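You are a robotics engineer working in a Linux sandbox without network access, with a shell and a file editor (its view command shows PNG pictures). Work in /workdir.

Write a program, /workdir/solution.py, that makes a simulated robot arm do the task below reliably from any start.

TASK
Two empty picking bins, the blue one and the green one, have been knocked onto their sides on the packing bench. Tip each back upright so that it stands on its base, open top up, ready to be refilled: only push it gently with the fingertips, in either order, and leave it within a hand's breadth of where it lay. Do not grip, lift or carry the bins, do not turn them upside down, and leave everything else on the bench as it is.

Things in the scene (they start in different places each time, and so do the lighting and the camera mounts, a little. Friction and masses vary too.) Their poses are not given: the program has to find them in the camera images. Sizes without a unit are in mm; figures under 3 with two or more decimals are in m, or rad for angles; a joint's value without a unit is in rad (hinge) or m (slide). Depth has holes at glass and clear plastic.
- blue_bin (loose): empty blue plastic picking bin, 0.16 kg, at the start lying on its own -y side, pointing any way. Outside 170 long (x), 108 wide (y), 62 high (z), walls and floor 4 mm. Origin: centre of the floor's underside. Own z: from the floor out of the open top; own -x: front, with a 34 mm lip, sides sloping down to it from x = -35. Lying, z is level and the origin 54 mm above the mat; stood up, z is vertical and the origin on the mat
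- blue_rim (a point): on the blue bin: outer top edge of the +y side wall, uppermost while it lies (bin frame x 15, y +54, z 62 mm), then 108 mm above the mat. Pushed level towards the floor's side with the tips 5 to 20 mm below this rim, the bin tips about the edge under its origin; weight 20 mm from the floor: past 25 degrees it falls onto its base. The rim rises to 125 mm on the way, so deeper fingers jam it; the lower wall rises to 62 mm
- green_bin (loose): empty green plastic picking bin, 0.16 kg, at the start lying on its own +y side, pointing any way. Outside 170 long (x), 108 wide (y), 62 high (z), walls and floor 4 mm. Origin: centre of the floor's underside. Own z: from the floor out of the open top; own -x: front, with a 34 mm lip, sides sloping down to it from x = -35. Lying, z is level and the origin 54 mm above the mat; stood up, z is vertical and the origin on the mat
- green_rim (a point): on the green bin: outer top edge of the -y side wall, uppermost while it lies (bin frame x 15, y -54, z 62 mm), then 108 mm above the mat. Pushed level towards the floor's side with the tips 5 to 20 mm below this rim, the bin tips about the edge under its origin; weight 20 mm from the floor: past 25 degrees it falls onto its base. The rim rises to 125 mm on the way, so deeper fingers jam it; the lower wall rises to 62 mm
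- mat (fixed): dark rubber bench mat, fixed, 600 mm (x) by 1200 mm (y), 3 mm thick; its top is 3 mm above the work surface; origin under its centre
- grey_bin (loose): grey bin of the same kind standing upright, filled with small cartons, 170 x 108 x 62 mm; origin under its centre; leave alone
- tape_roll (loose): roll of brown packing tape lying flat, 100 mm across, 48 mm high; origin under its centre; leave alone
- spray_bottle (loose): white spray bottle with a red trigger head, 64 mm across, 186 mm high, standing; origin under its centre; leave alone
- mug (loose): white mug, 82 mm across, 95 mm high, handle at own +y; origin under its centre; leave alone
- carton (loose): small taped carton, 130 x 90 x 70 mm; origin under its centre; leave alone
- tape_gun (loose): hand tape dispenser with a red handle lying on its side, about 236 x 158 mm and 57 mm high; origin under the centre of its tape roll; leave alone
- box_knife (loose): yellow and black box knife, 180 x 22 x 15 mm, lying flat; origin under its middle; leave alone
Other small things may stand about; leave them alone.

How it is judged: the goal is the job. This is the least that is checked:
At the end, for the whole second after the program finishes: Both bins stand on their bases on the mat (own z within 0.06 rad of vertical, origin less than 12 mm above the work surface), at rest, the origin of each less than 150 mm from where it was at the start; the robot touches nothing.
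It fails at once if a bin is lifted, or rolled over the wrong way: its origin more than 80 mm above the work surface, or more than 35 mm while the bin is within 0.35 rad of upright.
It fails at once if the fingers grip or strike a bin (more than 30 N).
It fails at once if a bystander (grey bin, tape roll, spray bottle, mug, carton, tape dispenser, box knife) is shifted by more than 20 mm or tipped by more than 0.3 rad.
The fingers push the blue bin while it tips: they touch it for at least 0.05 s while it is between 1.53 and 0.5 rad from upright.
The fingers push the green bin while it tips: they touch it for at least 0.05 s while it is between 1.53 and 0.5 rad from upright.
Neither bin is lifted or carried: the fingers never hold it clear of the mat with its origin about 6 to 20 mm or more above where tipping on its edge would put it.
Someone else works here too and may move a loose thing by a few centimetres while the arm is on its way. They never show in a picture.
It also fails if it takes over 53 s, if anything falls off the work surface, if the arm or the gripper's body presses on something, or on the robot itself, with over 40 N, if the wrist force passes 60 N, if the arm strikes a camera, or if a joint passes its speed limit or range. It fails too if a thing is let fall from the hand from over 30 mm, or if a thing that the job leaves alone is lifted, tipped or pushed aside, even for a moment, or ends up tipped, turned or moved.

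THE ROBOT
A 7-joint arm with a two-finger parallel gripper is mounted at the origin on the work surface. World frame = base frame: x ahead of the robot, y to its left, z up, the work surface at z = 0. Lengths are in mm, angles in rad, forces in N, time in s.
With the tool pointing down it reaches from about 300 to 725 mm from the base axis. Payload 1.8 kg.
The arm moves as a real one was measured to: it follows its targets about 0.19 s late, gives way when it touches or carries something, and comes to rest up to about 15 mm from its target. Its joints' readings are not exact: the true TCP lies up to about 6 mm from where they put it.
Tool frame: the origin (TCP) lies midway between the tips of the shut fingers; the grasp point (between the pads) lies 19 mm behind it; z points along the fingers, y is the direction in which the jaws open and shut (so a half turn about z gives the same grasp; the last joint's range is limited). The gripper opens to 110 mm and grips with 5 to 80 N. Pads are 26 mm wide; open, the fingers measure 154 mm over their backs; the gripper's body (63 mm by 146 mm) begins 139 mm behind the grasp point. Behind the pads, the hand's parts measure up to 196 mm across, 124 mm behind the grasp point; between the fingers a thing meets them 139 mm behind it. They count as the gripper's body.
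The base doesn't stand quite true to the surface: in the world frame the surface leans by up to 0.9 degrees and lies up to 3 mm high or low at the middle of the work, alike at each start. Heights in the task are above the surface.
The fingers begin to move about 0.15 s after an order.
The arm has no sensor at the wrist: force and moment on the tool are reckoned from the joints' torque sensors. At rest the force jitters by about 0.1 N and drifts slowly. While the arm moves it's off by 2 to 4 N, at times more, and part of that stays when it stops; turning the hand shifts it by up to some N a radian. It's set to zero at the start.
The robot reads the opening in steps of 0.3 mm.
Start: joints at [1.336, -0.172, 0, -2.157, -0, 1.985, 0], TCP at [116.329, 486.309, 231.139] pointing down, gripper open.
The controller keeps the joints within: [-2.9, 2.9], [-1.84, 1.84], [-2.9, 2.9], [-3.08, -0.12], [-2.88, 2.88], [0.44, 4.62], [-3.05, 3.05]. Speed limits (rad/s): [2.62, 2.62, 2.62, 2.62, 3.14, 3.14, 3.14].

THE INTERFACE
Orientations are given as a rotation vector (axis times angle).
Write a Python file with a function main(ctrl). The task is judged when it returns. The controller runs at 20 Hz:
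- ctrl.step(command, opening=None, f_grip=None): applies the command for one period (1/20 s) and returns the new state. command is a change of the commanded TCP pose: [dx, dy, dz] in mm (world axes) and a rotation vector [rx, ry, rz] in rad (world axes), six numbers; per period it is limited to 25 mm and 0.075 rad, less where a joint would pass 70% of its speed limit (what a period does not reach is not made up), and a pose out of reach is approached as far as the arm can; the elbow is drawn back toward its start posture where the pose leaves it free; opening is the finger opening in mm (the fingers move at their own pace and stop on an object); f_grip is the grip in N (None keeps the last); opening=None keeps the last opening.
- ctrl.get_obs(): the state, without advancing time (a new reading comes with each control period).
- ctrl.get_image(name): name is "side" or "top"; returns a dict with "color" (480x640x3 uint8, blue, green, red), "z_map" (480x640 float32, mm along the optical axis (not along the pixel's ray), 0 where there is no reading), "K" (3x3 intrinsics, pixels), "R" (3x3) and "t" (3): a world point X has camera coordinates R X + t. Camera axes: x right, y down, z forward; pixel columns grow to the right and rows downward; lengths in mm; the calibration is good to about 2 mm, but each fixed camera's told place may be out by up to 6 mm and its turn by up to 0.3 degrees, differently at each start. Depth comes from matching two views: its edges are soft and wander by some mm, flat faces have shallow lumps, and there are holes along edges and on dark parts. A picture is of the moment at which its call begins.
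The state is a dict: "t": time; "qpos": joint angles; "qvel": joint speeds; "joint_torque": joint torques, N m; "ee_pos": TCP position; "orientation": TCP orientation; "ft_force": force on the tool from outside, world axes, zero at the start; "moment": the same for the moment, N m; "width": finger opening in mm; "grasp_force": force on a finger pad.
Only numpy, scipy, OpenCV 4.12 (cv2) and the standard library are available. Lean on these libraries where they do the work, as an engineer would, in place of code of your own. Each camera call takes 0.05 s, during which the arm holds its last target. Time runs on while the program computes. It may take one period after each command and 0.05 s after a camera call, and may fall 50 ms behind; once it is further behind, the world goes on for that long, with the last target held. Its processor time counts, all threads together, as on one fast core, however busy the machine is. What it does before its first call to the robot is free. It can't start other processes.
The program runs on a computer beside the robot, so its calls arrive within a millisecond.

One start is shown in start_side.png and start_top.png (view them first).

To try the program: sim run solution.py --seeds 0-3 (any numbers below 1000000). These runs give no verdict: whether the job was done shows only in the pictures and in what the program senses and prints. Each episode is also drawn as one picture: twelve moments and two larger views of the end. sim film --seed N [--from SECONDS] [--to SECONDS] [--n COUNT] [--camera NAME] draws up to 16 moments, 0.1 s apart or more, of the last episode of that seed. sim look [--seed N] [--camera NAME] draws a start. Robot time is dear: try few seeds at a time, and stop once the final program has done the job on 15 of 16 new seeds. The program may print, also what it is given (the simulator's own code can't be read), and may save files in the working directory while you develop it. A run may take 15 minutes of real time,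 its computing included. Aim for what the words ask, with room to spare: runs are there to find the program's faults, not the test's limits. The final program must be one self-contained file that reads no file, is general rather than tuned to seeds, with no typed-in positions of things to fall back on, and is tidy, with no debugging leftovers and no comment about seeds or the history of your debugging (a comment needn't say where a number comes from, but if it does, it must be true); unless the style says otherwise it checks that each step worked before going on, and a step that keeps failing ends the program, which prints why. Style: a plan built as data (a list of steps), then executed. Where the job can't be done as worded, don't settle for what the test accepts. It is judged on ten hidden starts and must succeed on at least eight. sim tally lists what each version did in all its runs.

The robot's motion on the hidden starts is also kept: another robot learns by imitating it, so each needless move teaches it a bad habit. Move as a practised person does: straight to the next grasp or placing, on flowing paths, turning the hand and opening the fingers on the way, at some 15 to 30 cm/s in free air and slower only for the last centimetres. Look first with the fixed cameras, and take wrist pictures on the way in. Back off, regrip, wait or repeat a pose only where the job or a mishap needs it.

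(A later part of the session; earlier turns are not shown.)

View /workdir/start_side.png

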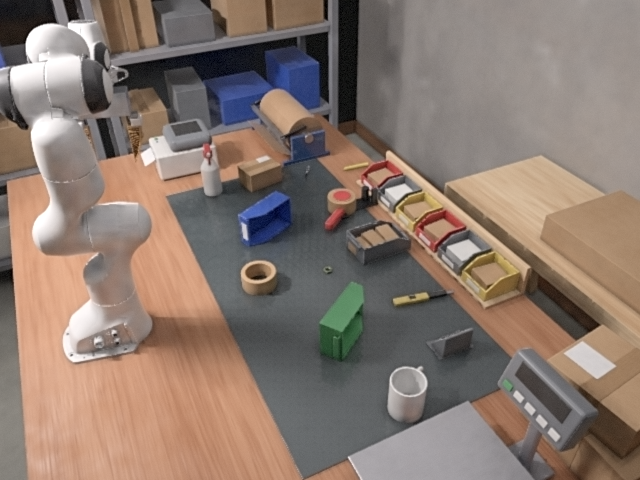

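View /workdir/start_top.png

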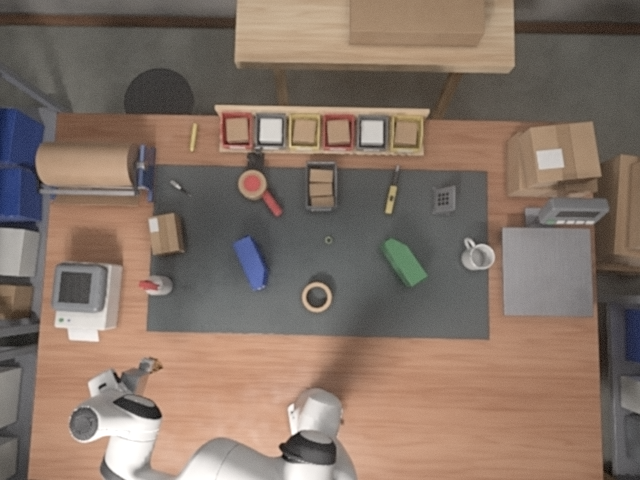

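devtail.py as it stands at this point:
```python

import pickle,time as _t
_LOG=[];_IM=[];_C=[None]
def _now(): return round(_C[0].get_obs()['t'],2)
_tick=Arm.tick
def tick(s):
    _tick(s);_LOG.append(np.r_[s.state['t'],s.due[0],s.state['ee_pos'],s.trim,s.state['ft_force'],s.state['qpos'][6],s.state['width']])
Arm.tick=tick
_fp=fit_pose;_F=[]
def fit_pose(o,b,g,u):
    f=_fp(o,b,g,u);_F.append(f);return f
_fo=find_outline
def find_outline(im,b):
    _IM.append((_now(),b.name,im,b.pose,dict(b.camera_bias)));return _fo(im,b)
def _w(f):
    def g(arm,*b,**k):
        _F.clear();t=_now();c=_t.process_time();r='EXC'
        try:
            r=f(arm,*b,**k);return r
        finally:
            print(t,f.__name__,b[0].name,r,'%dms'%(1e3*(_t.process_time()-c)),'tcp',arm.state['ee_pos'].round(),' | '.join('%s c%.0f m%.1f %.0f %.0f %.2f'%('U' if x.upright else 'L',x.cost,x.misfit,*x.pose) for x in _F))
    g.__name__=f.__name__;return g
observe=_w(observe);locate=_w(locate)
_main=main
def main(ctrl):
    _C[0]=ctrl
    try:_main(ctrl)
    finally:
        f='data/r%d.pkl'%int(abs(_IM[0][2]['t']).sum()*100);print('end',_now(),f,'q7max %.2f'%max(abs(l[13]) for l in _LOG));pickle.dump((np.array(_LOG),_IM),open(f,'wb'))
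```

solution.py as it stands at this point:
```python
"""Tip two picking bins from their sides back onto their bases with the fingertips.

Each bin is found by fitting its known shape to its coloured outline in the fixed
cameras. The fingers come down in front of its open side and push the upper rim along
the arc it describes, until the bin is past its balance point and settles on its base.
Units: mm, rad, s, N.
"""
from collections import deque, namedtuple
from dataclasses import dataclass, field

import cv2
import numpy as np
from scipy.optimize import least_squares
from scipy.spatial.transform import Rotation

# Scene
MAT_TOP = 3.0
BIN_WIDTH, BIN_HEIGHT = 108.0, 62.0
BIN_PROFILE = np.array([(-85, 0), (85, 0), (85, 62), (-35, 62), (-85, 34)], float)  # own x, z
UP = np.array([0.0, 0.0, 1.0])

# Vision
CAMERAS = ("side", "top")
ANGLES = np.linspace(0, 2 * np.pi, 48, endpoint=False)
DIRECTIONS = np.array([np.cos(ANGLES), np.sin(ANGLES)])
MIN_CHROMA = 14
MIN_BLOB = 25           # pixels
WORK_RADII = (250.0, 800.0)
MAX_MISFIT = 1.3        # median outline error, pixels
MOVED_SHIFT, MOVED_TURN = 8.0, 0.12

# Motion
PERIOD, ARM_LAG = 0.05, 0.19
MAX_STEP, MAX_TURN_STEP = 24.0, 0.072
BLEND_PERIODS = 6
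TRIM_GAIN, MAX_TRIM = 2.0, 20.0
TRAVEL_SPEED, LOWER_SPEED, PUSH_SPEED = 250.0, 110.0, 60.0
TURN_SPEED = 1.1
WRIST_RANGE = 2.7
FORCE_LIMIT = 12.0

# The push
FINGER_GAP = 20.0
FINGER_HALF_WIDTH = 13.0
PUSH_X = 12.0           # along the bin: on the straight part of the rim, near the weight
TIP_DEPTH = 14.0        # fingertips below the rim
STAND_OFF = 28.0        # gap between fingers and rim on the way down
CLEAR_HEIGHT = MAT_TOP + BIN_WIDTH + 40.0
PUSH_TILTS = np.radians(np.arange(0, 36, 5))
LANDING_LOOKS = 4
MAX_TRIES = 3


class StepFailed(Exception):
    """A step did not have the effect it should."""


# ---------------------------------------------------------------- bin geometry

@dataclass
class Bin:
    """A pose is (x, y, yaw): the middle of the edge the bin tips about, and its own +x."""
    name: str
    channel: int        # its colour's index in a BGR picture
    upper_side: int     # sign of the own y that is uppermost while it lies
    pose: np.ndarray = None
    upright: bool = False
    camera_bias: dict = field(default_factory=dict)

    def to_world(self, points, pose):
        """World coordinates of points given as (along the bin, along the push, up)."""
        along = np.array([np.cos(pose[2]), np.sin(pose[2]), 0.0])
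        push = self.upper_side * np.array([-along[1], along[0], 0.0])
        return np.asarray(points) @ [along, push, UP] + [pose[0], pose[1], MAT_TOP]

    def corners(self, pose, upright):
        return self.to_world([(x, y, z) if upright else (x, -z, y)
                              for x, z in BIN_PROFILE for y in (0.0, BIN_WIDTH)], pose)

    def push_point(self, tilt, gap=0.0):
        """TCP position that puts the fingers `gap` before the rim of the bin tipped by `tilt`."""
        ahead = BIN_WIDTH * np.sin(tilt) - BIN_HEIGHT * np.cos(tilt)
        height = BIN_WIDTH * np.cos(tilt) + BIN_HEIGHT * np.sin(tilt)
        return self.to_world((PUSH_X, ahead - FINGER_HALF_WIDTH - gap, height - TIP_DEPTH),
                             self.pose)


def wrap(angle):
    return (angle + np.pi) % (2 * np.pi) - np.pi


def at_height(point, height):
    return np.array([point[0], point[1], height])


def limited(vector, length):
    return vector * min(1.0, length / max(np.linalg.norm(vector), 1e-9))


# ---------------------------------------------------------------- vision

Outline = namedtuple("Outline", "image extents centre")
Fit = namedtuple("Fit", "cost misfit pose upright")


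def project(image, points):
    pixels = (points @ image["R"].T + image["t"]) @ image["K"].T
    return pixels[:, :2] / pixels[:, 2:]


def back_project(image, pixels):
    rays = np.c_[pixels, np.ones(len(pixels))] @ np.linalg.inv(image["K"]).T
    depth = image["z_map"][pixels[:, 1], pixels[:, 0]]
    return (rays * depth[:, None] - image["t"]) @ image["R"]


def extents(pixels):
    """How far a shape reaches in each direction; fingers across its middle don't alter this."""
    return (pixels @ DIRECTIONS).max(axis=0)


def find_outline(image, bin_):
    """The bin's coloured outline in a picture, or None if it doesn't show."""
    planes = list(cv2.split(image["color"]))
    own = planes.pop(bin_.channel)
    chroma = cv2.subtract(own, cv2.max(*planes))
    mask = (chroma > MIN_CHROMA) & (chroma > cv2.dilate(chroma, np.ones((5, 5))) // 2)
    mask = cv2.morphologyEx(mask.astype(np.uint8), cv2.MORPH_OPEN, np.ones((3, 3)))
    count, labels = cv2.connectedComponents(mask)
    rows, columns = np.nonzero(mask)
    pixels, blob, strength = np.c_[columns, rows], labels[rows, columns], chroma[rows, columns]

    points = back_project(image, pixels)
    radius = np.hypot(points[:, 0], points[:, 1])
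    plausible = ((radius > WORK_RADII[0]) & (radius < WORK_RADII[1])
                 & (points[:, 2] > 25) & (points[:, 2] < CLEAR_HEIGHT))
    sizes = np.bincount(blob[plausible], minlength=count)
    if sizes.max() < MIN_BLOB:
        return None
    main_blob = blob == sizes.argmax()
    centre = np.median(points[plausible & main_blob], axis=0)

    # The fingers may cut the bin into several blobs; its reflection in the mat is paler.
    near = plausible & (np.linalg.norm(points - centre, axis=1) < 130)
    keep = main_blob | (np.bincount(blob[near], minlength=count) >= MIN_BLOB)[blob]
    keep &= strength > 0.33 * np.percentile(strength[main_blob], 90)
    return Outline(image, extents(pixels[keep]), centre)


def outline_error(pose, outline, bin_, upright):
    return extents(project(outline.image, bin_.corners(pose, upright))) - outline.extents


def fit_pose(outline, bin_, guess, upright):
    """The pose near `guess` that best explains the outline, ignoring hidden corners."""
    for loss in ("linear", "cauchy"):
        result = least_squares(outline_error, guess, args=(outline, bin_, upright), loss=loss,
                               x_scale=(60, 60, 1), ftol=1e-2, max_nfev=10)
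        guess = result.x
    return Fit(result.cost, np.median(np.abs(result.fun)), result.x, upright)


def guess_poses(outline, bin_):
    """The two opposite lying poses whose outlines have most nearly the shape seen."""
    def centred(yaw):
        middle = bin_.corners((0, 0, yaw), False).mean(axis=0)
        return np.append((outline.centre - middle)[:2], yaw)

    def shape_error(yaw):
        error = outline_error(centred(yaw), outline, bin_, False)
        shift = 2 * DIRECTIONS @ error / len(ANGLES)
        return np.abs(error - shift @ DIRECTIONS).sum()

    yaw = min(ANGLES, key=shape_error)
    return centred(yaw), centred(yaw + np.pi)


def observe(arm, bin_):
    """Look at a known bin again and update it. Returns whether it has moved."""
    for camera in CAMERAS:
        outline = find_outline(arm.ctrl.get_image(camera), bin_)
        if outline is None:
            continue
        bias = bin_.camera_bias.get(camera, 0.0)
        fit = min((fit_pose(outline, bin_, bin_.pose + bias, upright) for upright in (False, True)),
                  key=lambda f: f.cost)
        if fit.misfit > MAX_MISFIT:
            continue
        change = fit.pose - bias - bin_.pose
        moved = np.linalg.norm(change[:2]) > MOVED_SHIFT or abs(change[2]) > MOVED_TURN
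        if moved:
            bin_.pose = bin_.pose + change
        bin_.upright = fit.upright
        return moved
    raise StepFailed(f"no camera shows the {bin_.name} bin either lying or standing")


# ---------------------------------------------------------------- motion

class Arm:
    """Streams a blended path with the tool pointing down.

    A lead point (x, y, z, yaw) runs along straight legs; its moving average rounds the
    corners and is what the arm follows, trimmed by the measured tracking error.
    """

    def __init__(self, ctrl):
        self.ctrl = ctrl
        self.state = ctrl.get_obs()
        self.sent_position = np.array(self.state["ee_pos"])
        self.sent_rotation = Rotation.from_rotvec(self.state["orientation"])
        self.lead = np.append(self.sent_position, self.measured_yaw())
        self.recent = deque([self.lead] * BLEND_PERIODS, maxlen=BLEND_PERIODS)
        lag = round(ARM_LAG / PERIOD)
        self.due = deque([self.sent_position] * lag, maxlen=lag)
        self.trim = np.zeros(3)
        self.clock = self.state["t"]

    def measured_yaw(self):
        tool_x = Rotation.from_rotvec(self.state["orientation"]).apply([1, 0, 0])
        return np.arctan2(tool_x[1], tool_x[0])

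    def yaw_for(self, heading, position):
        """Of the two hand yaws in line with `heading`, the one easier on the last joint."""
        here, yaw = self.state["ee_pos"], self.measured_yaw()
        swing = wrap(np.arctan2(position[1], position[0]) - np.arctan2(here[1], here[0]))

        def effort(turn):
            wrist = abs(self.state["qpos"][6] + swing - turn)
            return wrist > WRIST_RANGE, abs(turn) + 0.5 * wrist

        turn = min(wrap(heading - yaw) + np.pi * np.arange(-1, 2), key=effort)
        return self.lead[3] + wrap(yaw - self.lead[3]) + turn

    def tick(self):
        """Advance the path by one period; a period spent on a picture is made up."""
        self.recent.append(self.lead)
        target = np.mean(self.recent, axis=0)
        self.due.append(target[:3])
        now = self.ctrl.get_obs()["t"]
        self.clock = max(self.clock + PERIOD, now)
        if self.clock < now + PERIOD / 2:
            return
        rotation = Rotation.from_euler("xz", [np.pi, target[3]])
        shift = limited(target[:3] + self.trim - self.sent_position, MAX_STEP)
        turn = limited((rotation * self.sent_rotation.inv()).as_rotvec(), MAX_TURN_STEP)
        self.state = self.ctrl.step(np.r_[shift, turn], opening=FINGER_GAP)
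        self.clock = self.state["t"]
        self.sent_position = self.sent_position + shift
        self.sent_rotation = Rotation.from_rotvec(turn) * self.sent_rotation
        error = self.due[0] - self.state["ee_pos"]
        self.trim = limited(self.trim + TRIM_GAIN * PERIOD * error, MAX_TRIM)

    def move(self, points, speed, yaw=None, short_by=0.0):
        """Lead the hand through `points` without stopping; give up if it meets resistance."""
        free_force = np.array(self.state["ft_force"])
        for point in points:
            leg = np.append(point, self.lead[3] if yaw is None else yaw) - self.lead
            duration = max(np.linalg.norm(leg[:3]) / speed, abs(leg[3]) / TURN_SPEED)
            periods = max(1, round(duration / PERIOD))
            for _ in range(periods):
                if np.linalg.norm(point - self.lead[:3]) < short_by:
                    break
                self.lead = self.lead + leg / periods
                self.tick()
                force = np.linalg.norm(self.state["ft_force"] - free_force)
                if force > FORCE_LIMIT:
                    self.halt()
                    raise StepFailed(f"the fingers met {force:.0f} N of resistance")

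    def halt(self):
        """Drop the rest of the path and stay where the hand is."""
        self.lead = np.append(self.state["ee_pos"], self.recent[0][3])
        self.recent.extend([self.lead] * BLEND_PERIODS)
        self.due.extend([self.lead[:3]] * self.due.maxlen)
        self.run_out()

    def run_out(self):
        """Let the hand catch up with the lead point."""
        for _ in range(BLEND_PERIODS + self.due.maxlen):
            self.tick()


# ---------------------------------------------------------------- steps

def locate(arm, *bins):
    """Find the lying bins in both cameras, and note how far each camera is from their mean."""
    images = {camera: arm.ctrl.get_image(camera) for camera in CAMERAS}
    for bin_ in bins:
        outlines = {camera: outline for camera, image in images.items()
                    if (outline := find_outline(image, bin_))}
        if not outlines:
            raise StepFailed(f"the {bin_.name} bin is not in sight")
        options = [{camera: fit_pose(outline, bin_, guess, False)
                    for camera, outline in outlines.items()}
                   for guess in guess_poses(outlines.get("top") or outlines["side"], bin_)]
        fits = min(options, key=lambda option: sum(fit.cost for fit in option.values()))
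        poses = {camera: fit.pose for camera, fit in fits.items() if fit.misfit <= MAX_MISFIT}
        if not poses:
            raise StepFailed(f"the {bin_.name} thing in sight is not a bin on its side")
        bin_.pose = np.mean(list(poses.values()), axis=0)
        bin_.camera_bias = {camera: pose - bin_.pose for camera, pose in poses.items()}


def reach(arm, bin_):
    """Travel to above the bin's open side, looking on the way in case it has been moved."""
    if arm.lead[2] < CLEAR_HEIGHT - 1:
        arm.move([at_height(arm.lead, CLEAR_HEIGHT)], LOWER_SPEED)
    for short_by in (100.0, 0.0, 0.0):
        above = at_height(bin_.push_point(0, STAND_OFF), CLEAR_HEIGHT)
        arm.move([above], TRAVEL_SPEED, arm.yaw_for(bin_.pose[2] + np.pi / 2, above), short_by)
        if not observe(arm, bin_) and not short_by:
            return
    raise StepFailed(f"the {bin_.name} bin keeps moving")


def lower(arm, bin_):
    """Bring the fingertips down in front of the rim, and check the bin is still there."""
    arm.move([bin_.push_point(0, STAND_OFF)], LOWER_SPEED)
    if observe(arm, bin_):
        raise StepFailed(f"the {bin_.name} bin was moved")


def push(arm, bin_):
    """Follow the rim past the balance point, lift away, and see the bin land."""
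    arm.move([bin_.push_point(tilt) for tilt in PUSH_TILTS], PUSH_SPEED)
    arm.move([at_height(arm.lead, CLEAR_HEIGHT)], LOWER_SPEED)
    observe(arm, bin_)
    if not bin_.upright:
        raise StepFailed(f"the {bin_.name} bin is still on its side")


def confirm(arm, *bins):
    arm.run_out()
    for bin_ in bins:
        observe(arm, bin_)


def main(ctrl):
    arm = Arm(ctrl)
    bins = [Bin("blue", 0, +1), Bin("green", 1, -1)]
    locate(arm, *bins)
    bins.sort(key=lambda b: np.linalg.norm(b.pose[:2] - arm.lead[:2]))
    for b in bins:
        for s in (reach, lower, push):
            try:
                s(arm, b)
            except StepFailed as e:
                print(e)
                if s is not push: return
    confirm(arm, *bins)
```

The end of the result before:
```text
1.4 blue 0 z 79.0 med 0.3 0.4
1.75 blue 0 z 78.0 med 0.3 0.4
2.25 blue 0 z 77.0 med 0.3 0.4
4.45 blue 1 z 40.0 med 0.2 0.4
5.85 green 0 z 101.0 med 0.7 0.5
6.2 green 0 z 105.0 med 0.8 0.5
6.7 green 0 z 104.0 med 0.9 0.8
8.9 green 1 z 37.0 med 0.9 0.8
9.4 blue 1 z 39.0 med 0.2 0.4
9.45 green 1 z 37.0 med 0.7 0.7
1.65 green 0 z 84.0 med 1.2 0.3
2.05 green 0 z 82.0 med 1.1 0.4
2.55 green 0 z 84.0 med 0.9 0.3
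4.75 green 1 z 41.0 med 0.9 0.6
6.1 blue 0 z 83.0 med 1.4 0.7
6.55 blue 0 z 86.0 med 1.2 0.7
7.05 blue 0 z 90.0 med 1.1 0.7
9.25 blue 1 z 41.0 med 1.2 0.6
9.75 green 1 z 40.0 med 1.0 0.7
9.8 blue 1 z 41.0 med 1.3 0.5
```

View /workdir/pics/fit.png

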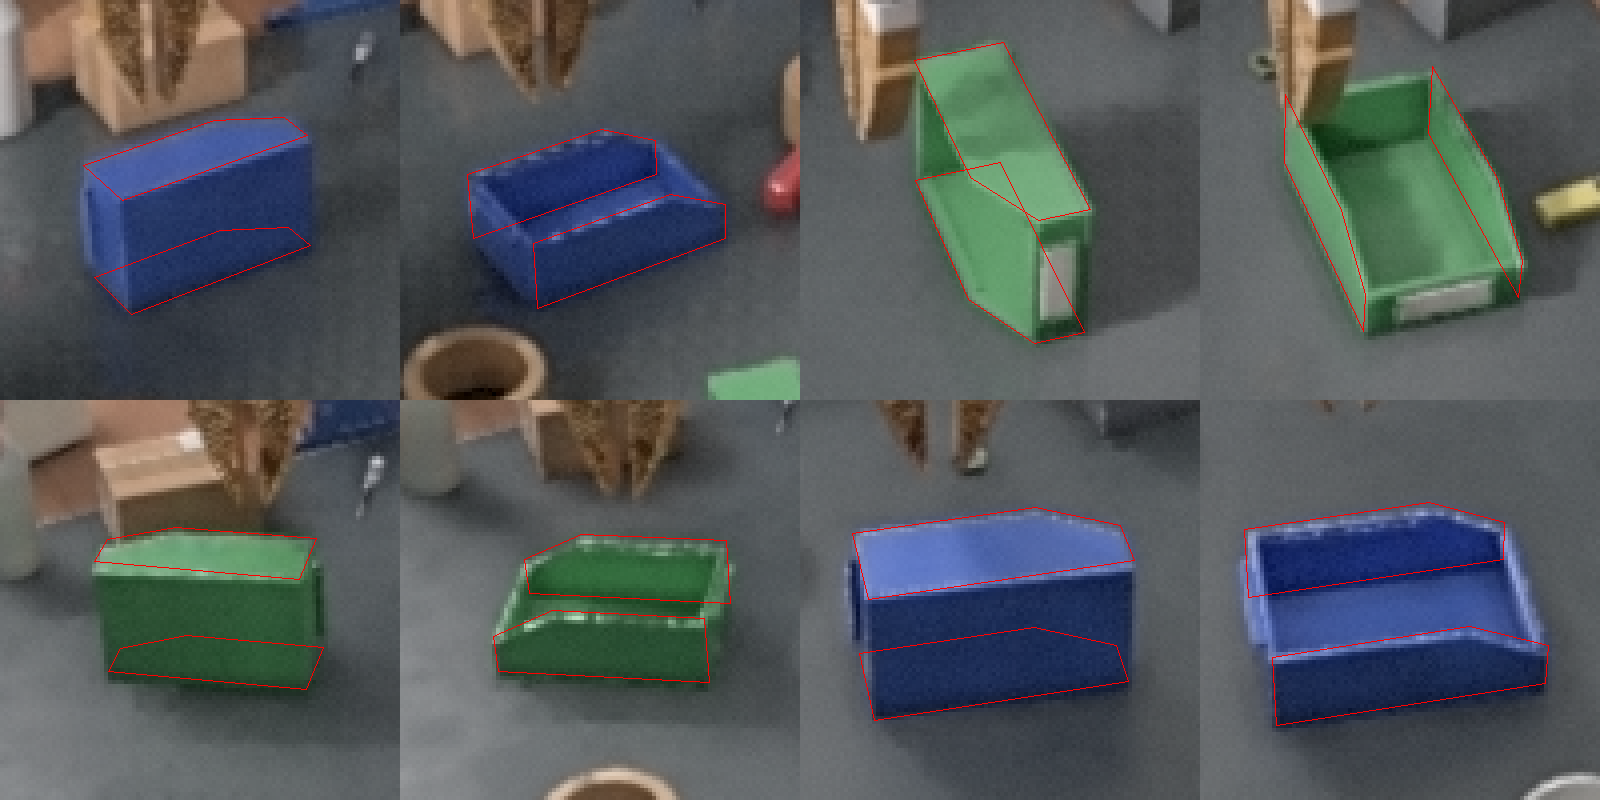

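```bash
cd /workdir; cat > ed.py <<'E'
s=open('solution.py').read()
def R(a,b):
    global s
    assert s.count(a)==1,a
    s=s.replace(a,b)
R("MAX_MISFIT = 1.3        # median outline error, pixels\n","EDGE_BLUR = 1.3         # pixels by which an outline may be too small or large all round\nMAX_MISFIT = 1.4        # median outline error, pixels\nTALL_HEIGHTS = (130.0, 205.0)\n")
R("TRIM_GAIN, MAX_TRIM = 2.0, 20.0","ERROR_GAIN, TRIM_GAIN, MAX_TRIM = 0.7, 1.5, 20.0")
R("FORCE_LIMIT = 12.0\n","FORCE_LIMIT = 10.0\nFORCE_DRIFT_TIME = 0.8\nHEADROOM, CORRIDOR = 40.0, 120.0\n")
R("BIN_WIDTH + 40.0","BIN_WIDTH + HEADROOM")
R("LANDING_LOOKS = 4\n","HAND_BREADTH = 100.0\n")
R("    upright: bool = False\n","    first_pose: np.ndarray = None\n    upright: bool = False\n")
R('"image extents centre"','"image extents centre upright"')
R('"cost misfit pose upright"','"cost misfit pose"')
R("""    radius = np.hypot(points[:, 0], points[:, 1])
    plausible = ((radius > WORK_RADII[0]) & (radius < WORK_RADII[1])
                 & (points[:, 2] > 25) & (points[:, 2] < CLEAR_HEIGHT))
""","    plausible = in_work_area(points, 20.0, CLEAR_HEIGHT)\n")
R("def extents(pixels):",'''def in_work_area(points, lowest, highest):
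    radius = np.hypot(points[:, 0], points[:, 1])
    return ((radius > WORK_RADII[0]) & (radius < WORK_RADII[1])
            & (points[:, 2] > lowest) & (points[:, 2] < highest))


def find_tall_things(image, hand):
    """Points on whatever stands higher than a lying bin, other than the hand itself."""
    points = back_project(image, 2 * np.argwhere(image["z_map"][::2, ::2].T > 0))
    points = points[in_work_area(points, *TALL_HEIGHTS)]
    return points[np.linalg.norm(points[:, :2] - hand[:2], axis=1) > 150]


def extents(pixels):''')
R("    return Outline(image, extents(pixels[keep]), centre)","    height = np.percentile(points[plausible & keep, 2], 85) - MAT_TOP\n    return Outline(image, extents(pixels[keep]), centre, height < (BIN_WIDTH + BIN_HEIGHT) / 2)")
R("""def outline_error(pose, outline, bin_, upright):
    return extents(project(outline.image, bin_.corners(pose, upright))) - outline.extents
""","""def outline_error(pose, outline, bin_):
    error = extents(project(outline.image, bin_.corners(pose, outline.upright))) - outline.extents
    return error - np.clip(error.mean(), -EDGE_BLUR, EDGE_BLUR)
""")
R("def fit_pose(outline, bin_, guess, upright):","def fit_pose(outline, bin_, guess):")
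R("args=(outline, bin_, upright)","args=(outline, bin_)")
R("result.x, upright)","result.x)")
R("opposite lying poses","opposite poses")
R("(0, 0, yaw), False)","(0, 0, yaw), outline.upright)")
R("outline, bin_, False)\n        shift","outline, bin_)\n        shift")
R("""min((fit_pose(outline, bin_, bin_.pose + bias, upright) for upright in (False, True)),
                  key=lambda f: f.cost)""","fit_pose(outline, bin_, bin_.pose + bias)")
R("bin_.upright = fit.upright","bin_.upright = outline.upright")
R("        self.trim = np.zeros(3)\n","        self.error, self.trim, self.force_drift = np.zeros((3, 3))\n        self.obstacles = np.empty((0, 3))\n")
R("        shift = limited(target[:3] + self.trim - self.sent_position, MAX_STEP)","        position = target[:3] + self.trim + ERROR_GAIN * self.error\n        shift = limited(position - self.sent_position, MAX_STEP)")
R("""        error = self.due[0] - self.state["ee_pos"]
        self.trim = limited(self.trim + TRIM_GAIN * PERIOD * error, MAX_TRIM)
""","""        self.error = limited((self.error + self.due[0] - self.state["ee_pos"]) / 2, MAX_TRIM)
        self.trim = limited(self.trim + TRIM_GAIN * PERIOD * self.error, MAX_TRIM)
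        self.force_drift += (self.state["ft_force"] - self.force_drift) * PERIOD / FORCE_DRIFT_TIME
""")
R('        free_force = np.array(self.state["ft_force"])\n','')
R("- free_force)","- self.force_drift)")
R("    def halt(self):",'''    def route(self, goal):
        """The straight way to `goal`, kept high until any tall thing beside it is passed."""
        start = self.lead[:3]
        leg, offsets = (goal - start)[:2], self.obstacles[:, :2] - start[:2]
        shares = np.clip(offsets @ leg / max(leg @ leg, 1.0), 0, 1)
        beside = np.linalg.norm(offsets - np.outer(shares, leg), axis=1) < CORRIDOR
        if np.linalg.norm(leg) < CORRIDOR or beside.sum() < 5:
            return [goal]
        height = self.obstacles[beside, 2].max() + HEADROOM
        first, last = (at_height(start[:2] + share * leg, height)
                       for share in (shares[beside].min(), shares[beside].max()))
        return [last, goal] if start[2] > height - HEADROOM / 2 else [first, last, goal]

    def halt(self):''')
R("        self.due.extend([self.lead[:3]] * self.due.maxlen)\n        self.run_out()\n","        self.due.extend([self.lead[:3]] * self.due.maxlen)\n        self.run_out()\n        self.force_drift = np.array(self.state[\"ft_force\"])\n")
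s=s[:s.index("def locate(")]+'''def locate(arm, *bins):
    """Find the bins in both cameras, and note how far each camera is from their mean."""
    images = {camera: arm.ctrl.get_image(camera) for camera in CAMERAS}
    arm.obstacles = find_tall_things(images["top"], arm.state["ee_pos"])
    for bin_ in bins:
        outlines = {camera: outline for camera, image in images.items()
                    if (outline := find_outline(image, bin_))}
        if not outlines:
            raise StepFailed(f"the {bin_.name} bin is not in sight")
        clearest = outlines.get("top") or outlines["side"]
        options = [{camera: fit_pose(outline, bin_, guess) for camera, outline in outlines.items()}
                   for guess in guess_poses(clearest, bin_)]
        fits = min(options, key=lambda option: sum(fit.cost for fit in option.values()))
        poses = {camera: fit.pose for camera, fit in fits.items() if fit.misfit <= MAX_MISFIT}
        if not poses:
            raise StepFailed(f"the {bin_.name} thing in sight has not the shape of a bin")
        bin_.pose = bin_.first_pose = np.mean(list(poses.values()), axis=0)
        bin_.upright = clearest.upright
        bin_.camera_bias = {camera: pose - bin_.pose for camera, pose in poses.items()}


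def reach(arm, bin_):
    """Travel to above the bin's open side, looking on the way in case it has been moved."""
    if arm.lead[2] < CLEAR_HEIGHT - 1:
        arm.move([at_height(arm.lead, CLEAR_HEIGHT)], LOWER_SPEED)
    for short_by in (80.0, 0.0, 0.0):
        above = at_height(bin_.push_point(0, STAND_OFF), CLEAR_HEIGHT)
        yaw = arm.yaw_for(bin_.pose[2] + np.pi / 2, above)
        arm.move(arm.route(above), TRAVEL_SPEED, yaw, short_by)
        moved = observe(arm, bin_)
        if not moved and not short_by:
            return
    raise StepFailed(f"the {bin_.name} bin keeps moving")


def lower(arm, bin_):
    """Bring the fingertips down in front of the rim, and check the bin is still there."""
    arm.move([bin_.push_point(0, STAND_OFF)], LOWER_SPEED)
    if observe(arm, bin_):
        raise StepFailed(f"the {bin_.name} bin was moved")


def push(arm, bin_):
    """Follow the rim past the balance point, lift the hand away, and see that the bin stands."""
    arm.move([bin_.push_point(tilt) for tilt in PUSH_TILTS], PUSH_SPEED)
    arm.move([at_height(arm.lead, CLEAR_HEIGHT)], LOWER_SPEED)
    observe(arm, bin_)
    if not bin_.upright:
        raise StepFailed(f"the {bin_.name} bin is still on its side")


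def confirm(arm, *bins):
    """Come to rest clear of the bins and see that each stands near where it lay."""
    arm.move([at_height(arm.lead, CLEAR_HEIGHT)], LOWER_SPEED)
    arm.run_out()
    for bin_ in bins:
        observe(arm, bin_)
        if not bin_.upright:
            raise StepFailed(f"the {bin_.name} bin does not stand on its base")
        if np.linalg.norm((bin_.pose - bin_.first_pose)[:2]) > HAND_BREADTH:
            raise StepFailed(f"the {bin_.name} bin is over a hand's breadth from where it lay")


# ---------------------------------------------------------------- plan

# If a step fails, the plan goes on from `rewind` steps before it.
Step = namedtuple("Step", "action bins rewind")
TIPPING = (reach, lower, push)


def tipping_plan(bins, hand):
    """Tip the bin nearer to the hand first."""
    plan = []
    for bin_ in sorted(bins, key=lambda b: np.linalg.norm(b.pose[:2] - hand[:2])):
        plan += [Step(action, [bin_], rewind) for rewind, action in enumerate(TIPPING)]
    return plan + [Step(confirm, bins, 0)]


def execute(arm, plan):
    """Run the steps in order. Returns whether they all worked."""
    failures = [0] * len(plan)
    index = 0
    while index < len(plan):
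        step = plan[index]
        needless = step.action in TIPPING and step.bins[0].upright
        try:
            if not needless:
                step.action(arm, *step.bins)
            index += 1
        except StepFailed as reason:
            arm.halt()
            failures[index] += 1
            if failures[index] == MAX_TRIES:
                print(f"Giving up: '{step.action.__name__}' failed {MAX_TRIES} times: {reason}.")
                return False
            print(f"Trying again after '{step.action.__name__}': {reason}.")
            index -= step.rewind
    return True


def main(ctrl):
    arm = Arm(ctrl)
    bins = [Bin("blue", channel=0, upper_side=+1), Bin("green", channel=1, upper_side=-1)]
    if execute(arm, [Step(locate, bins, 0)]) and execute(arm, tipping_plan(bins, arm.lead)):
        print("Both bins stand on their bases.")
'''
a=s.index("        for point in points:");b=s.index("    def route(")
s=s[:a]+'''        knots = np.vstack([self.lead[:3], *points])
        reached = np.r_[0, np.cumsum(np.linalg.norm(np.diff(knots, axis=0), axis=1) + 1e-6)]
        length, first_yaw = reached[-1], self.lead[3]
        turn = 0.0 if yaw is None else yaw - first_yaw
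        periods = round(max(length / speed, abs(turn) / TURN_SPEED, PERIOD) / PERIOD)
        for share in np.arange(1, periods + 1) / periods:
            if (1 - share) * length < short_by:
                break
            position = [np.interp(share * length, reached, axis) for axis in knots.T]
            self.lead = np.append(position, first_yaw + share * turn)
            self.tick()
            force = np.linalg.norm(self.state["ft_force"] - self.force_drift)
            if force > FORCE_LIMIT:
                raise StepFailed(f"the fingers met {force:.0f} N of resistance")

'''+s[b:]
open('solution.py','w').write(s)
s=open('devtail.py').read()
R("def fit_pose(o,b,g,u):\n    f=_fp(o,b,g,u);_F.append(f)","def fit_pose(o,b,g):\n    f=_fp(o,b,g);_F.append((f,o))")
R("'U' if x.upright else 'L'","('U' if o.upright else 'L')+('s' if o.image['K'][0,0]>500 else 't')")
R("for x in _F","for x,o in _F")
R("s.state['ft_force'],","s.state['ft_force']-s.force_drift,")
R("'q7max","'Fmax %.1f'%max(np.linalg.norm(l[10:13]) for l in _LOG),'q7max")
s+='''
_r=Arm.route
def route(s,g):
    r=_r(s,g)
    if len(r)>1: print('route',np.round(r).tolist())
    return r
Arm.route=route
'''
open('devtail.py','w').write(s)
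E
python3 ed.py && cat solution.py devtail.py > dev.py && sim run dev.py --seeds 1-4; sim tally
```

```text
seed 1: ran (10.9 s)
  peaks (forces smoothed over 0.04 s; joint_speed as a share of its limit): {'wrist_N': 2.28, 'joint_speed': 0.26}
  printed:
    0.0 locate blue None 84ms tcp [117. 487. 232.] Ls c9 m0.6 497 -260 2.82 | Lt c5 m0.3 490 -246 2.81 | Ls c21 m0.8 507 -206 6.04 | Lt c23 m1.0 499 -193 6.01 | Ls c7 m0.5 512 287 5.66 | Lt c9 m0.5 506 302 5.71 | Ls c15 m0.8 549 328 8.74 | Lt c25 m1.3 542 342 8.84
    route [[392.0, 419.0, 233.0], [577.0, 373.0, 151.0]]
    1.65 observe green False 14ms tcp [436. 401. 219.] Ls c6 m0.3 512 287 5.64
    2.0 observe green False 11ms tcp [505. 386. 182.] Ls c5 m0.3 512 287 5.65
    2.5 observe green False 18ms tcp [587. 368. 124.] Ls c5 m0.3 512 286 5.65
    4.6 observe green False 17ms tcp [521. 288. 117.] Us c6 m0.4 513 282 5.68
    6.0 observe blue False 18ms tcp [516.   3. 152.] Ls c8 m0.5 497 -260 2.82
    6.35 observe blue False 20ms tcp [510. -78. 151.] Ls c9 m0.5 496 -261 2.82
    6.85 observe blue False 17ms tcp [ 510. -166.  136.] Ls c10 m0.6 496 -261 2.83
    8.95 observe blue False 12ms tcp [ 481. -249.  117.] Us c9 m0.5 493 -262 2.85
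    9.5 observe blue False 13ms tcp [ 486. -247.  159.] Us c9 m0.5 493 -262 2.85
    9.55 observe green False 10ms tcp [ 486. -247.  159.] Us c5 m0.3 513 282 5.67
    Both bins stand on their bases.
    end 9.6 data/r225936.pkl Fmax 3.2 q7max 1.72
seed 2: ran (12.2 s)
  peaks (forces smoothed over 0.04 s; joint_speed as a share of its limit): {'wrist_N': 2.64, 'joint_speed': 0.37}; upsets: ['blue_bin was moved 19 mm at 1.5 s']
  printed:
    0.0 locate blue None 69ms tcp [117. 487. 232.] Ls c4 m0.3 498 255 3.76 | Lt c8 m0.4 497 243 3.71 | Ls c17 m0.5 461 303 6.92 | Lt c20 m0.9 461 285 6.84 | Ls c4 m0.3 526 -226 3.49 | Lt c6 m0.4 527 -238 3.47 | Ls c31 m1.6 533 -277 6.55 | Lt c24 m1.2 536 -290 6.61
    1.15 observe blue False 13ms tcp [287. 397. 191.] Ls c5 m0.3 497 255 3.76
    1.5 observe blue False 15ms tcp [365. 353. 167.] Ls c5 m0.4 498 255 3.76
    2.0 observe blue True 12ms tcp [437. 323. 131.] Ls c4 m0.3 515 246 3.76
    Trying again after 'lower': the blue bin was moved.
    2.7 observe blue False 14ms tcp [446. 325. 138.] Ls c4 m0.2 514 246 3.75
    2.75 observe blue False 11ms tcp [446. 325. 138.] Ls c4 m0.3 515 246 3.75
    3.25 observe blue False 15ms tcp [452. 316. 139.] Ls c4 m0.3 515 246 3.75
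    5.35 observe blue True 11ms tcp [502. 234. 116.] Us c4 m0.3 517 237 3.75
    7.3 observe green False 15ms tcp [ 534. -175.  152.] Ls c4 m0.3 526 -226 3.48
    7.65 observe green False 10ms tcp [ 541. -266.  153.] Ls c4 m0.3 526 -228 3.46
    8.15 observe green False 13ms tcp [ 546. -342.  130.] Ls c37 m0.6 525 -229 3.44
    10.25 observe green True 14ms tcp [ 517. -238.  118.] Us c5 m0.2 522 -217 3.49
    10.8 observe blue False 13ms tcp [ 516. -238.  158.] Us c13 m0.7 509 237 3.83
    10.85 observe green False 10ms tcp [ 516. -238.  158.] Us c3 m0.3 522 -218 3.50
    Both bins stand on their bases.
    end 10.9 data/r227562.pkl Fmax 3.1 q7max 2.53
seed 3: ran (11.55 s)
  peaks (forces smoothed over 0.04 s; joint_speed as a share of its limit): {'wrist_N': 2.21, 'joint_speed': 0.19}; upsets: ['blue_bin was moved 25 mm at 5.9 s']
  printed:
    0.0 locate blue None 74ms tcp [117. 487. 232.] Ls c4 m0.3 477 -262 0.52 | Lt c6 m0.4 477 -265 0.52 | Ls c23 m0.7 509 -312 3.66 | Lt c24 m1.3 509 -307 3.65 | Ls c3 m0.3 479 229 4.14 | Lt c5 m0.4 478 228 4.13 | Ls c25 m1.3 516 189 7.27 | Lt c24 m0.7 522 193 7.25
    1.9 observe green False 12ms tcp [427. 251. 175.] Ls c3 m0.2 479 229 4.14
    2.25 observe green False 12ms tcp [498. 201. 164.] Ls c8 m0.4 480 225 4.09
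    2.75 observe green False 11ms tcp [567. 154. 128.] Ls c4 m0.3 479 229 4.14
    4.85 observe green True 13ms tcp [475. 219. 118.] Us c4 m0.3 471 231 4.15
    6.75 observe blue True 17ms tcp [ 519. -188.  152.] Ls c3 m0.3 464 -241 0.52
    7.0 observe blue False 13ms tcp [ 526. -251.  152.] Ls c8 m0.4 464 -242 0.50
    7.5 observe blue False 10ms tcp [ 520. -338.  131.] Ls c23 m0.6 461 -240 0.53
    9.6 observe blue True 12ms tcp [ 476. -238.  118.] Us c5 m0.3 463 -232 0.55
    10.15 observe blue False 10ms tcp [ 475. -238.  157.] Us c5 m0.3 463 -232 0.55
    10.2 observe green False 9ms tcp [ 475. -238.  157.] Us c6 m0.3 470 231 4.15
    Both bins stand on their bases.
    end 10.25 data/r222755.pkl Fmax 3.0 q7max 0.98
seed 4: ran (11.15 s)
  peaks (forces smoothed over 0.04 s; joint_speed as a share of its limit): {'wrist_N': 2.2, 'joint_speed': 0.32}
  printed:
    0.0 locate blue None 68ms tcp [117. 487. 232.] Ls c6 m0.4 540 264 3.70 | Lt c7 m0.4 541 256 3.62 | Ls c18 m0.7 506 314 6.86 | Lt c20 m0.9 509 300 6.75 | Ls c6 m0.4 516 -258 4.23 | Lt c5 m0.3 514 -263 4.19 | Ls c26 m1.2 560 -291 7.33 | Lt c23 m1.1 556 -297 7.30
    1.3 observe blue False 13ms tcp [330. 396. 183.] Ls c6 m0.4 540 264 3.70
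    1.65 observe blue False 14ms tcp [414. 363. 168.] Ls c7 m0.4 540 264 3.71
    2.15 observe blue False 12ms tcp [490. 336. 128.] Ls c6 m0.4 540 264 3.70
    4.25 observe blue False 15ms tcp [531. 255. 116.] Us c5 m0.3 537 258 3.73
    6.25 observe green False 15ms tcp [ 581. -166.  151.] Ls c5 m0.3 516 -258 4.23
    6.6 observe green False 15ms tcp [ 587. -253.  154.] Ls c5 m0.3 515 -258 4.23
    7.1 observe green False 14ms tcp [ 597. -331.  129.] Ls c5 m0.3 516 -258 4.23
    9.2 observe green False 15ms tcp [ 510. -273.  118.] Us c11 m0.5 509 -258 4.25
    9.75 observe blue False 12ms tcp [ 512. -270.  158.] Us c7 m0.4 537 260 3.74
    9.8 observe green False 9ms tcp [ 512. -270.  158.] Us c6 m0.5 511 -258 4.22
    Both bins stand on their bases.
    end 9.85 data/r226390.pkl Fmax 4.7 q7max 1.67
seed 1 drawn, picture: /workdir/pics/film_14_1.png
seed 2 drawn, picture: /workdir/pics/film_14_2.png
seed 3 drawn, picture: /workdir/pics/film_14_3.png
seed 4 drawn, picture: /workdir/pics/film_14_4.png
4 run
version 1, grab.py: 8 runs, on seeds 0-7; peak wrist force 0 N, highest fall 0 mm, largest shift of a thing to be left alone 0 mm
version 2, dev.py: 2 runs, on seeds 0-1; peak wrist force 2 N, highest fall 15 mm, largest shift of a thing to be left alone 0 mm
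version 3, dev.py: 4 runs, on seeds 1-4; peak wrist force 3 N, highest fall 16 mm, largest shift of a thing to be left alone 0 mm
The program as it stands hasn't run.
```

```bash
cd /workdir; python3 - <<'E'
s=open('solution.py').read()
a=s.index("def lower(");b=s.index("def push(")
s=s[:a]+'''def lower(arm, bin_):
    """Bring the fingertips down in front of the rim; follow a moved bin if there is room."""
    arm.move([bin_.push_point(0, STAND_OFF)], LOWER_SPEED)
    if observe(arm, bin_):
        contact = bin_.push_point(0)
        gap = (arm.lead[:3] - contact) @ (bin_.push_point(0, 1.0) - contact)
        if gap < MIN_GAP:
            raise StepFailed(f"the {bin_.name} bin was moved under the fingers")
        arm.move([bin_.push_point(0, min(gap, STAND_OFF))], LOWER_SPEED,
                 arm.yaw_for(bin_.pose[2] + np.pi / 2, contact))


'''+s[b:]
s=s.replace("CLEAR_HEIGHT = ","MIN_GAP = 14.0\nCLEAR_HEIGHT = ",1)
open('solution.py','w').write(s)
import pickle,numpy as np
np.set_printoptions(suppress=True,linewidth=200,precision=1)
L,I=pickle.load(open('data/r222755.pkl','rb'))
for l in L[::3]: print('%.2f'%l[0],l[4:7],'err',l[1:4]-l[4:7])
E
cat solution.py devtail.py > fault.py; cat >> fault.py <<'E'
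# fault injection: first try at green misses (too high); first try at blue lands on top of the bin
_pp=Bin.push_point;_bad={'green':1,'blue':1};_cur=[None]
def pp(s,t,gap=0.):
    _cur[0]=s.name
    if _bad[s.name]: return _pp(s,t,gap)+[0,0,30] if s.name=='green' else _pp(s,t,gap-55)
    return _pp(s,t,gap)
Bin.push_point=pp
_h=Arm.halt
def h(s): _bad[_cur[0]]=0;_h(s)
Arm.halt=h
E
sim run fault.py --seeds 1
```

```text
0.00 [117.  486.7 232.1] err [0. 0. 0.]
0.25 [117.9 486.5 232.1] err [ 0.8 -1.  -0.3]
0.40 [129.1 481.4 230.2] err [ 4.6 -7.  -1.3]
0.55 [156.1 462.5 224.4] err [ 6.  -9.  -0.6]
0.70 [192.8 435.  218. ] err [-0.6 -3.6  0.2]
0.85 [225.9 407.9 213.1] err [-3.6  1.4 -0.4]
1.00 [251.5 386.3 208.7] err [ 0.8  0.9 -1.5]
1.15 [277.3 366.9 203.4] err [ 5.1 -1.9 -1.7]
1.30 [307.4 343.7 198.8] err [ 5.1 -0.7 -2.7]
1.45 [339.6 318.6 194. ] err [ 3.   2.3 -3.4]
1.60 [368.5 294.6 186. ] err [ 4.2  4.1 -0.9]
1.75 [396.1 272.7 178.8] err [6.6 3.9 0.7]
1.90 [426.9 251.1 174.9] err [ 5.9  3.4 -0.9]
2.05 [458.1 228.8 171.5] err [ 4.7  3.6 -3. ]
2.20 [487.4 208.3 166.3] err [ 5.5  1.9 -3.3]
2.35 [518.2 185.2 159.3] err [ 4.8  2.9 -1.8]
2.50 [544.2 166.2 151.4] err [ 3.9  3.5 -1.2]
2.65 [562.5 154.8 139.6] err [-4.4  7.6 -2.1]
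2.75 [567.  153.6 128.5] err [-8.9  8.7 -7.2]
2.95 [565.9 162.1 107.1] err [-8.2  0.5 -1.1]
3.10 [560.  167.4  94.7] err [-6.1 -2.3  3.2]
3.25 [553.9 169.4  88.4] err [-7.   0.2  8.6]
3.40 [547.9 173.8  89.7] err [-8.4  0.7  7.4]
3.55 [540.7 182.4  95.9] err [-8.3 -3.2  3. ]
3.70 [531.7 188.6 101.5] err [-6.2 -5.   0.9]
3.85 [522.4 191.  104.4] err [-3.8 -2.9  1.3]
4.00 [514.2 193.  106.3] err [-2.7 -0.3  2.2]
4.15 [507.3 198.  108.6] err [-3.  -0.6  2. ]
4.30 [499.9 204.7 111. ] err [-3.  -2.5  1.2]
4.45 [491.6 209.8 112.4] err [-2.1 -2.8  0.7]
4.60 [482.8 213.  112.9] err [-0.8 -1.1  0.4]
4.75 [476.  216.5 114.3] err [-0.1 -0.5  1.5]
4.85 [475.  219.4 118.2] err [-1.7 -1.9  8.4]
5.05 [475.3 220.4 133. ] err [-1.8 -5.   9. ]
5.20 [476.3 205.4 147.7] err [-0.5 -8.8  2.4]
5.35 [484.6 171.6 158.4] err [ -4.7 -10.6  -7.4]
5.50 [489.2 124.4 156.8] err [-5.  -1.  -5.8]
5.65 [486.5  79.9 149.8] err [2.1 5.9 1.2]
5.80 [487.4  46.8 148.1] err [5.5 1.3 2.9]
5.95 [491.4  16.2 150. ] err [ 5.9 -5.7  1. ]
6.10 [496.8 -21.7 154.3] err [ 4.8 -5.5 -3.3]
6.25 [500.9 -65.1 156.7] err [ 5.   0.3 -5.7]
6.40 [ 503.4 -106.2  155.1] err [ 6.9  3.8 -4.1]
6.55 [ 507.6 -141.9  152.7] err [ 7.   1.8 -1.7]
6.70 [ 515.6 -175.9  152.1] err [ 3.4 -1.8 -1.1]
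6.85 [ 523.6 -214.1  152.6] err [-0.3 -1.3 -1.6]
7.00 [ 526.1 -250.9  152.4] err [ 0.5 -2.5 -1.4]
7.15 [ 525.1 -291.3  152.3] err [ 1.7 -1.2 -1.3]
7.30 [ 523.5 -324.6  149. ] err [ 2.1  5.5 -3.4]
7.45 [ 520.5 -338.8  137. ] err [ 4.7 13.1 -4.9]
7.60 [ 522.1 -331.9  119.6] err [ 3.2  6.2 -3.7]
7.75 [ 527.9 -324.   104.3] err [-3.3 -0.4 -1.9]
7.90 [ 526.6 -320.6   93.1] err [-5.1  1.3  3.9]
8.05 [ 521.7 -319.3   88.8] err [-4.5  7.8  8.2]
8.20 [ 517.7 -311.4   91.5] err [-4.9  7.4  6. ]
8.35 [ 514.8 -298.6   98.4] err [-6.2  1.9  1.5]
8.50 [ 510.1 -288.3  104.1] err [-5.5 -1.4 -0.6]
8.65 [ 503.7 -282.6  106.5] err [-3.2  0.2  0.2]
8.80 [ 497.5 -277.6  107.3] err [-1.2  2.6  2. ]
8.95 [ 493.3 -269.3  109. ] err [-1.4  1.8  2.2]
9.10 [ 490.2 -259.2  111.7] err [-2.6 -0.7  0.9]
9.25 [ 485.9 -250.7  113.6] err [-2.7 -1.4 -0.3]
9.40 [ 480.1 -244.5  113.7] err [-1.3  0.1 -0.4]
9.55 [ 475.7 -239.4  115.8] err [0.1 0.2 2.8]
9.70 [ 478.8 -238.1  125.4] err [-3.7  0.2  6.6]
9.85 [ 479.1 -237.2  138.5] err [-4.  -0.8  7.1]
10.00 [ 476.  -236.8  151.6] err [-1.  -1.1 -0.6]
10.15 [ 475.2 -238.   157.4] err [-0.1  0.  -6.4]
seed 1: ran (15.81 s, 0.06 s of it while the program computed)
  peaks (forces smoothed over 0.04 s; joint_speed as a share of its limit): {'wrist_N': 24.05, 'joint_speed': 0.32}
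  printed:
    0.0 locate blue None 61ms tcp [117. 487. 232.] Ls c9 m0.6 497 -260 2.82 | Lt c5 m0.3 490 -246 2.81 | Ls c21 m0.8 507 -206 6.04 | Lt c23 m1.0 499 -193 6.01 | Ls c7 m0.5 512 287 5.66 | Lt c9 m0.5 506 302 5.71 | Ls c15 m0.8 549 328 8.74 | Lt c25 m1.3 542 342 8.84
    route [[392.0, 419.0, 233.0], [577.0, 373.0, 151.0]]
    1.65 observe green False 12ms tcp [436. 401. 219.] Ls c6 m0.3 512 287 5.64
    2.0 observe green False 9ms tcp [505. 386. 182.] Ls c5 m0.3 512 287 5.65
    2.2 observe green False 7ms tcp [559. 373. 161.] Ls c7 m0.4 512 287 5.65
    4.0 observe green False 11ms tcp [530. 302. 144.] Ls c6 m0.4 512 286 5.65
    Trying again after 'push': the green bin is still on its side.
    4.55 observe green False 11ms tcp [525. 302. 146.] Ls c7 m0.4 512 286 5.65
    4.9 observe green False 10ms tcp [537. 312. 150.] Ls c6 m0.4 512 287 5.65
    5.4 observe green False 11ms tcp [581. 379. 128.] Ls c6 m0.4 512 287 5.65
    7.5 observe green False 11ms tcp [521. 290. 119.] Us c6 m0.5 513 282 5.68
    9.1 observe blue False 12ms tcp [502. -49. 151.] Ls c8 m0.5 497 -261 2.84
    9.45 observe blue False 13ms tcp [ 493. -127.  153.] Ls c10 m0.6 497 -261 2.84
    9.95 observe blue False 10ms tcp [ 494. -215.  133.] Ls c9 m0.5 496 -261 2.83
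    Trying again after 'push': the fingers met 22 N of resistance.
    11.0 observe blue False 14ms tcp [ 503. -208.  115.] Ls c9 m0.4 500 -261 2.83
    11.2 observe blue False 11ms tcp [ 505. -206.  125.] Ls c10 m0.6 500 -261 2.84
    11.7 observe blue False 12ms tcp [ 516. -140.  139.] Ls c11 m0.7 500 -260 2.84
    13.8 observe blue False 11ms tcp [ 481. -247.  116.] Us c10 m0.5 498 -263 2.83
    14.35 observe blue False 12ms tcp [ 485. -247.  158.] Us c10 m0.6 497 -263 2.85
    14.4 observe green False 12ms tcp [ 485. -247.  158.] Us c5 m0.4 513 283 5.69
    Both bins stand on their bases.
    end 14.45 data/r225936.pkl Fmax 21.8 q7max 1.72
seed 1 drawn, picture: /workdir/pics/film_15_1.png
1 run
```

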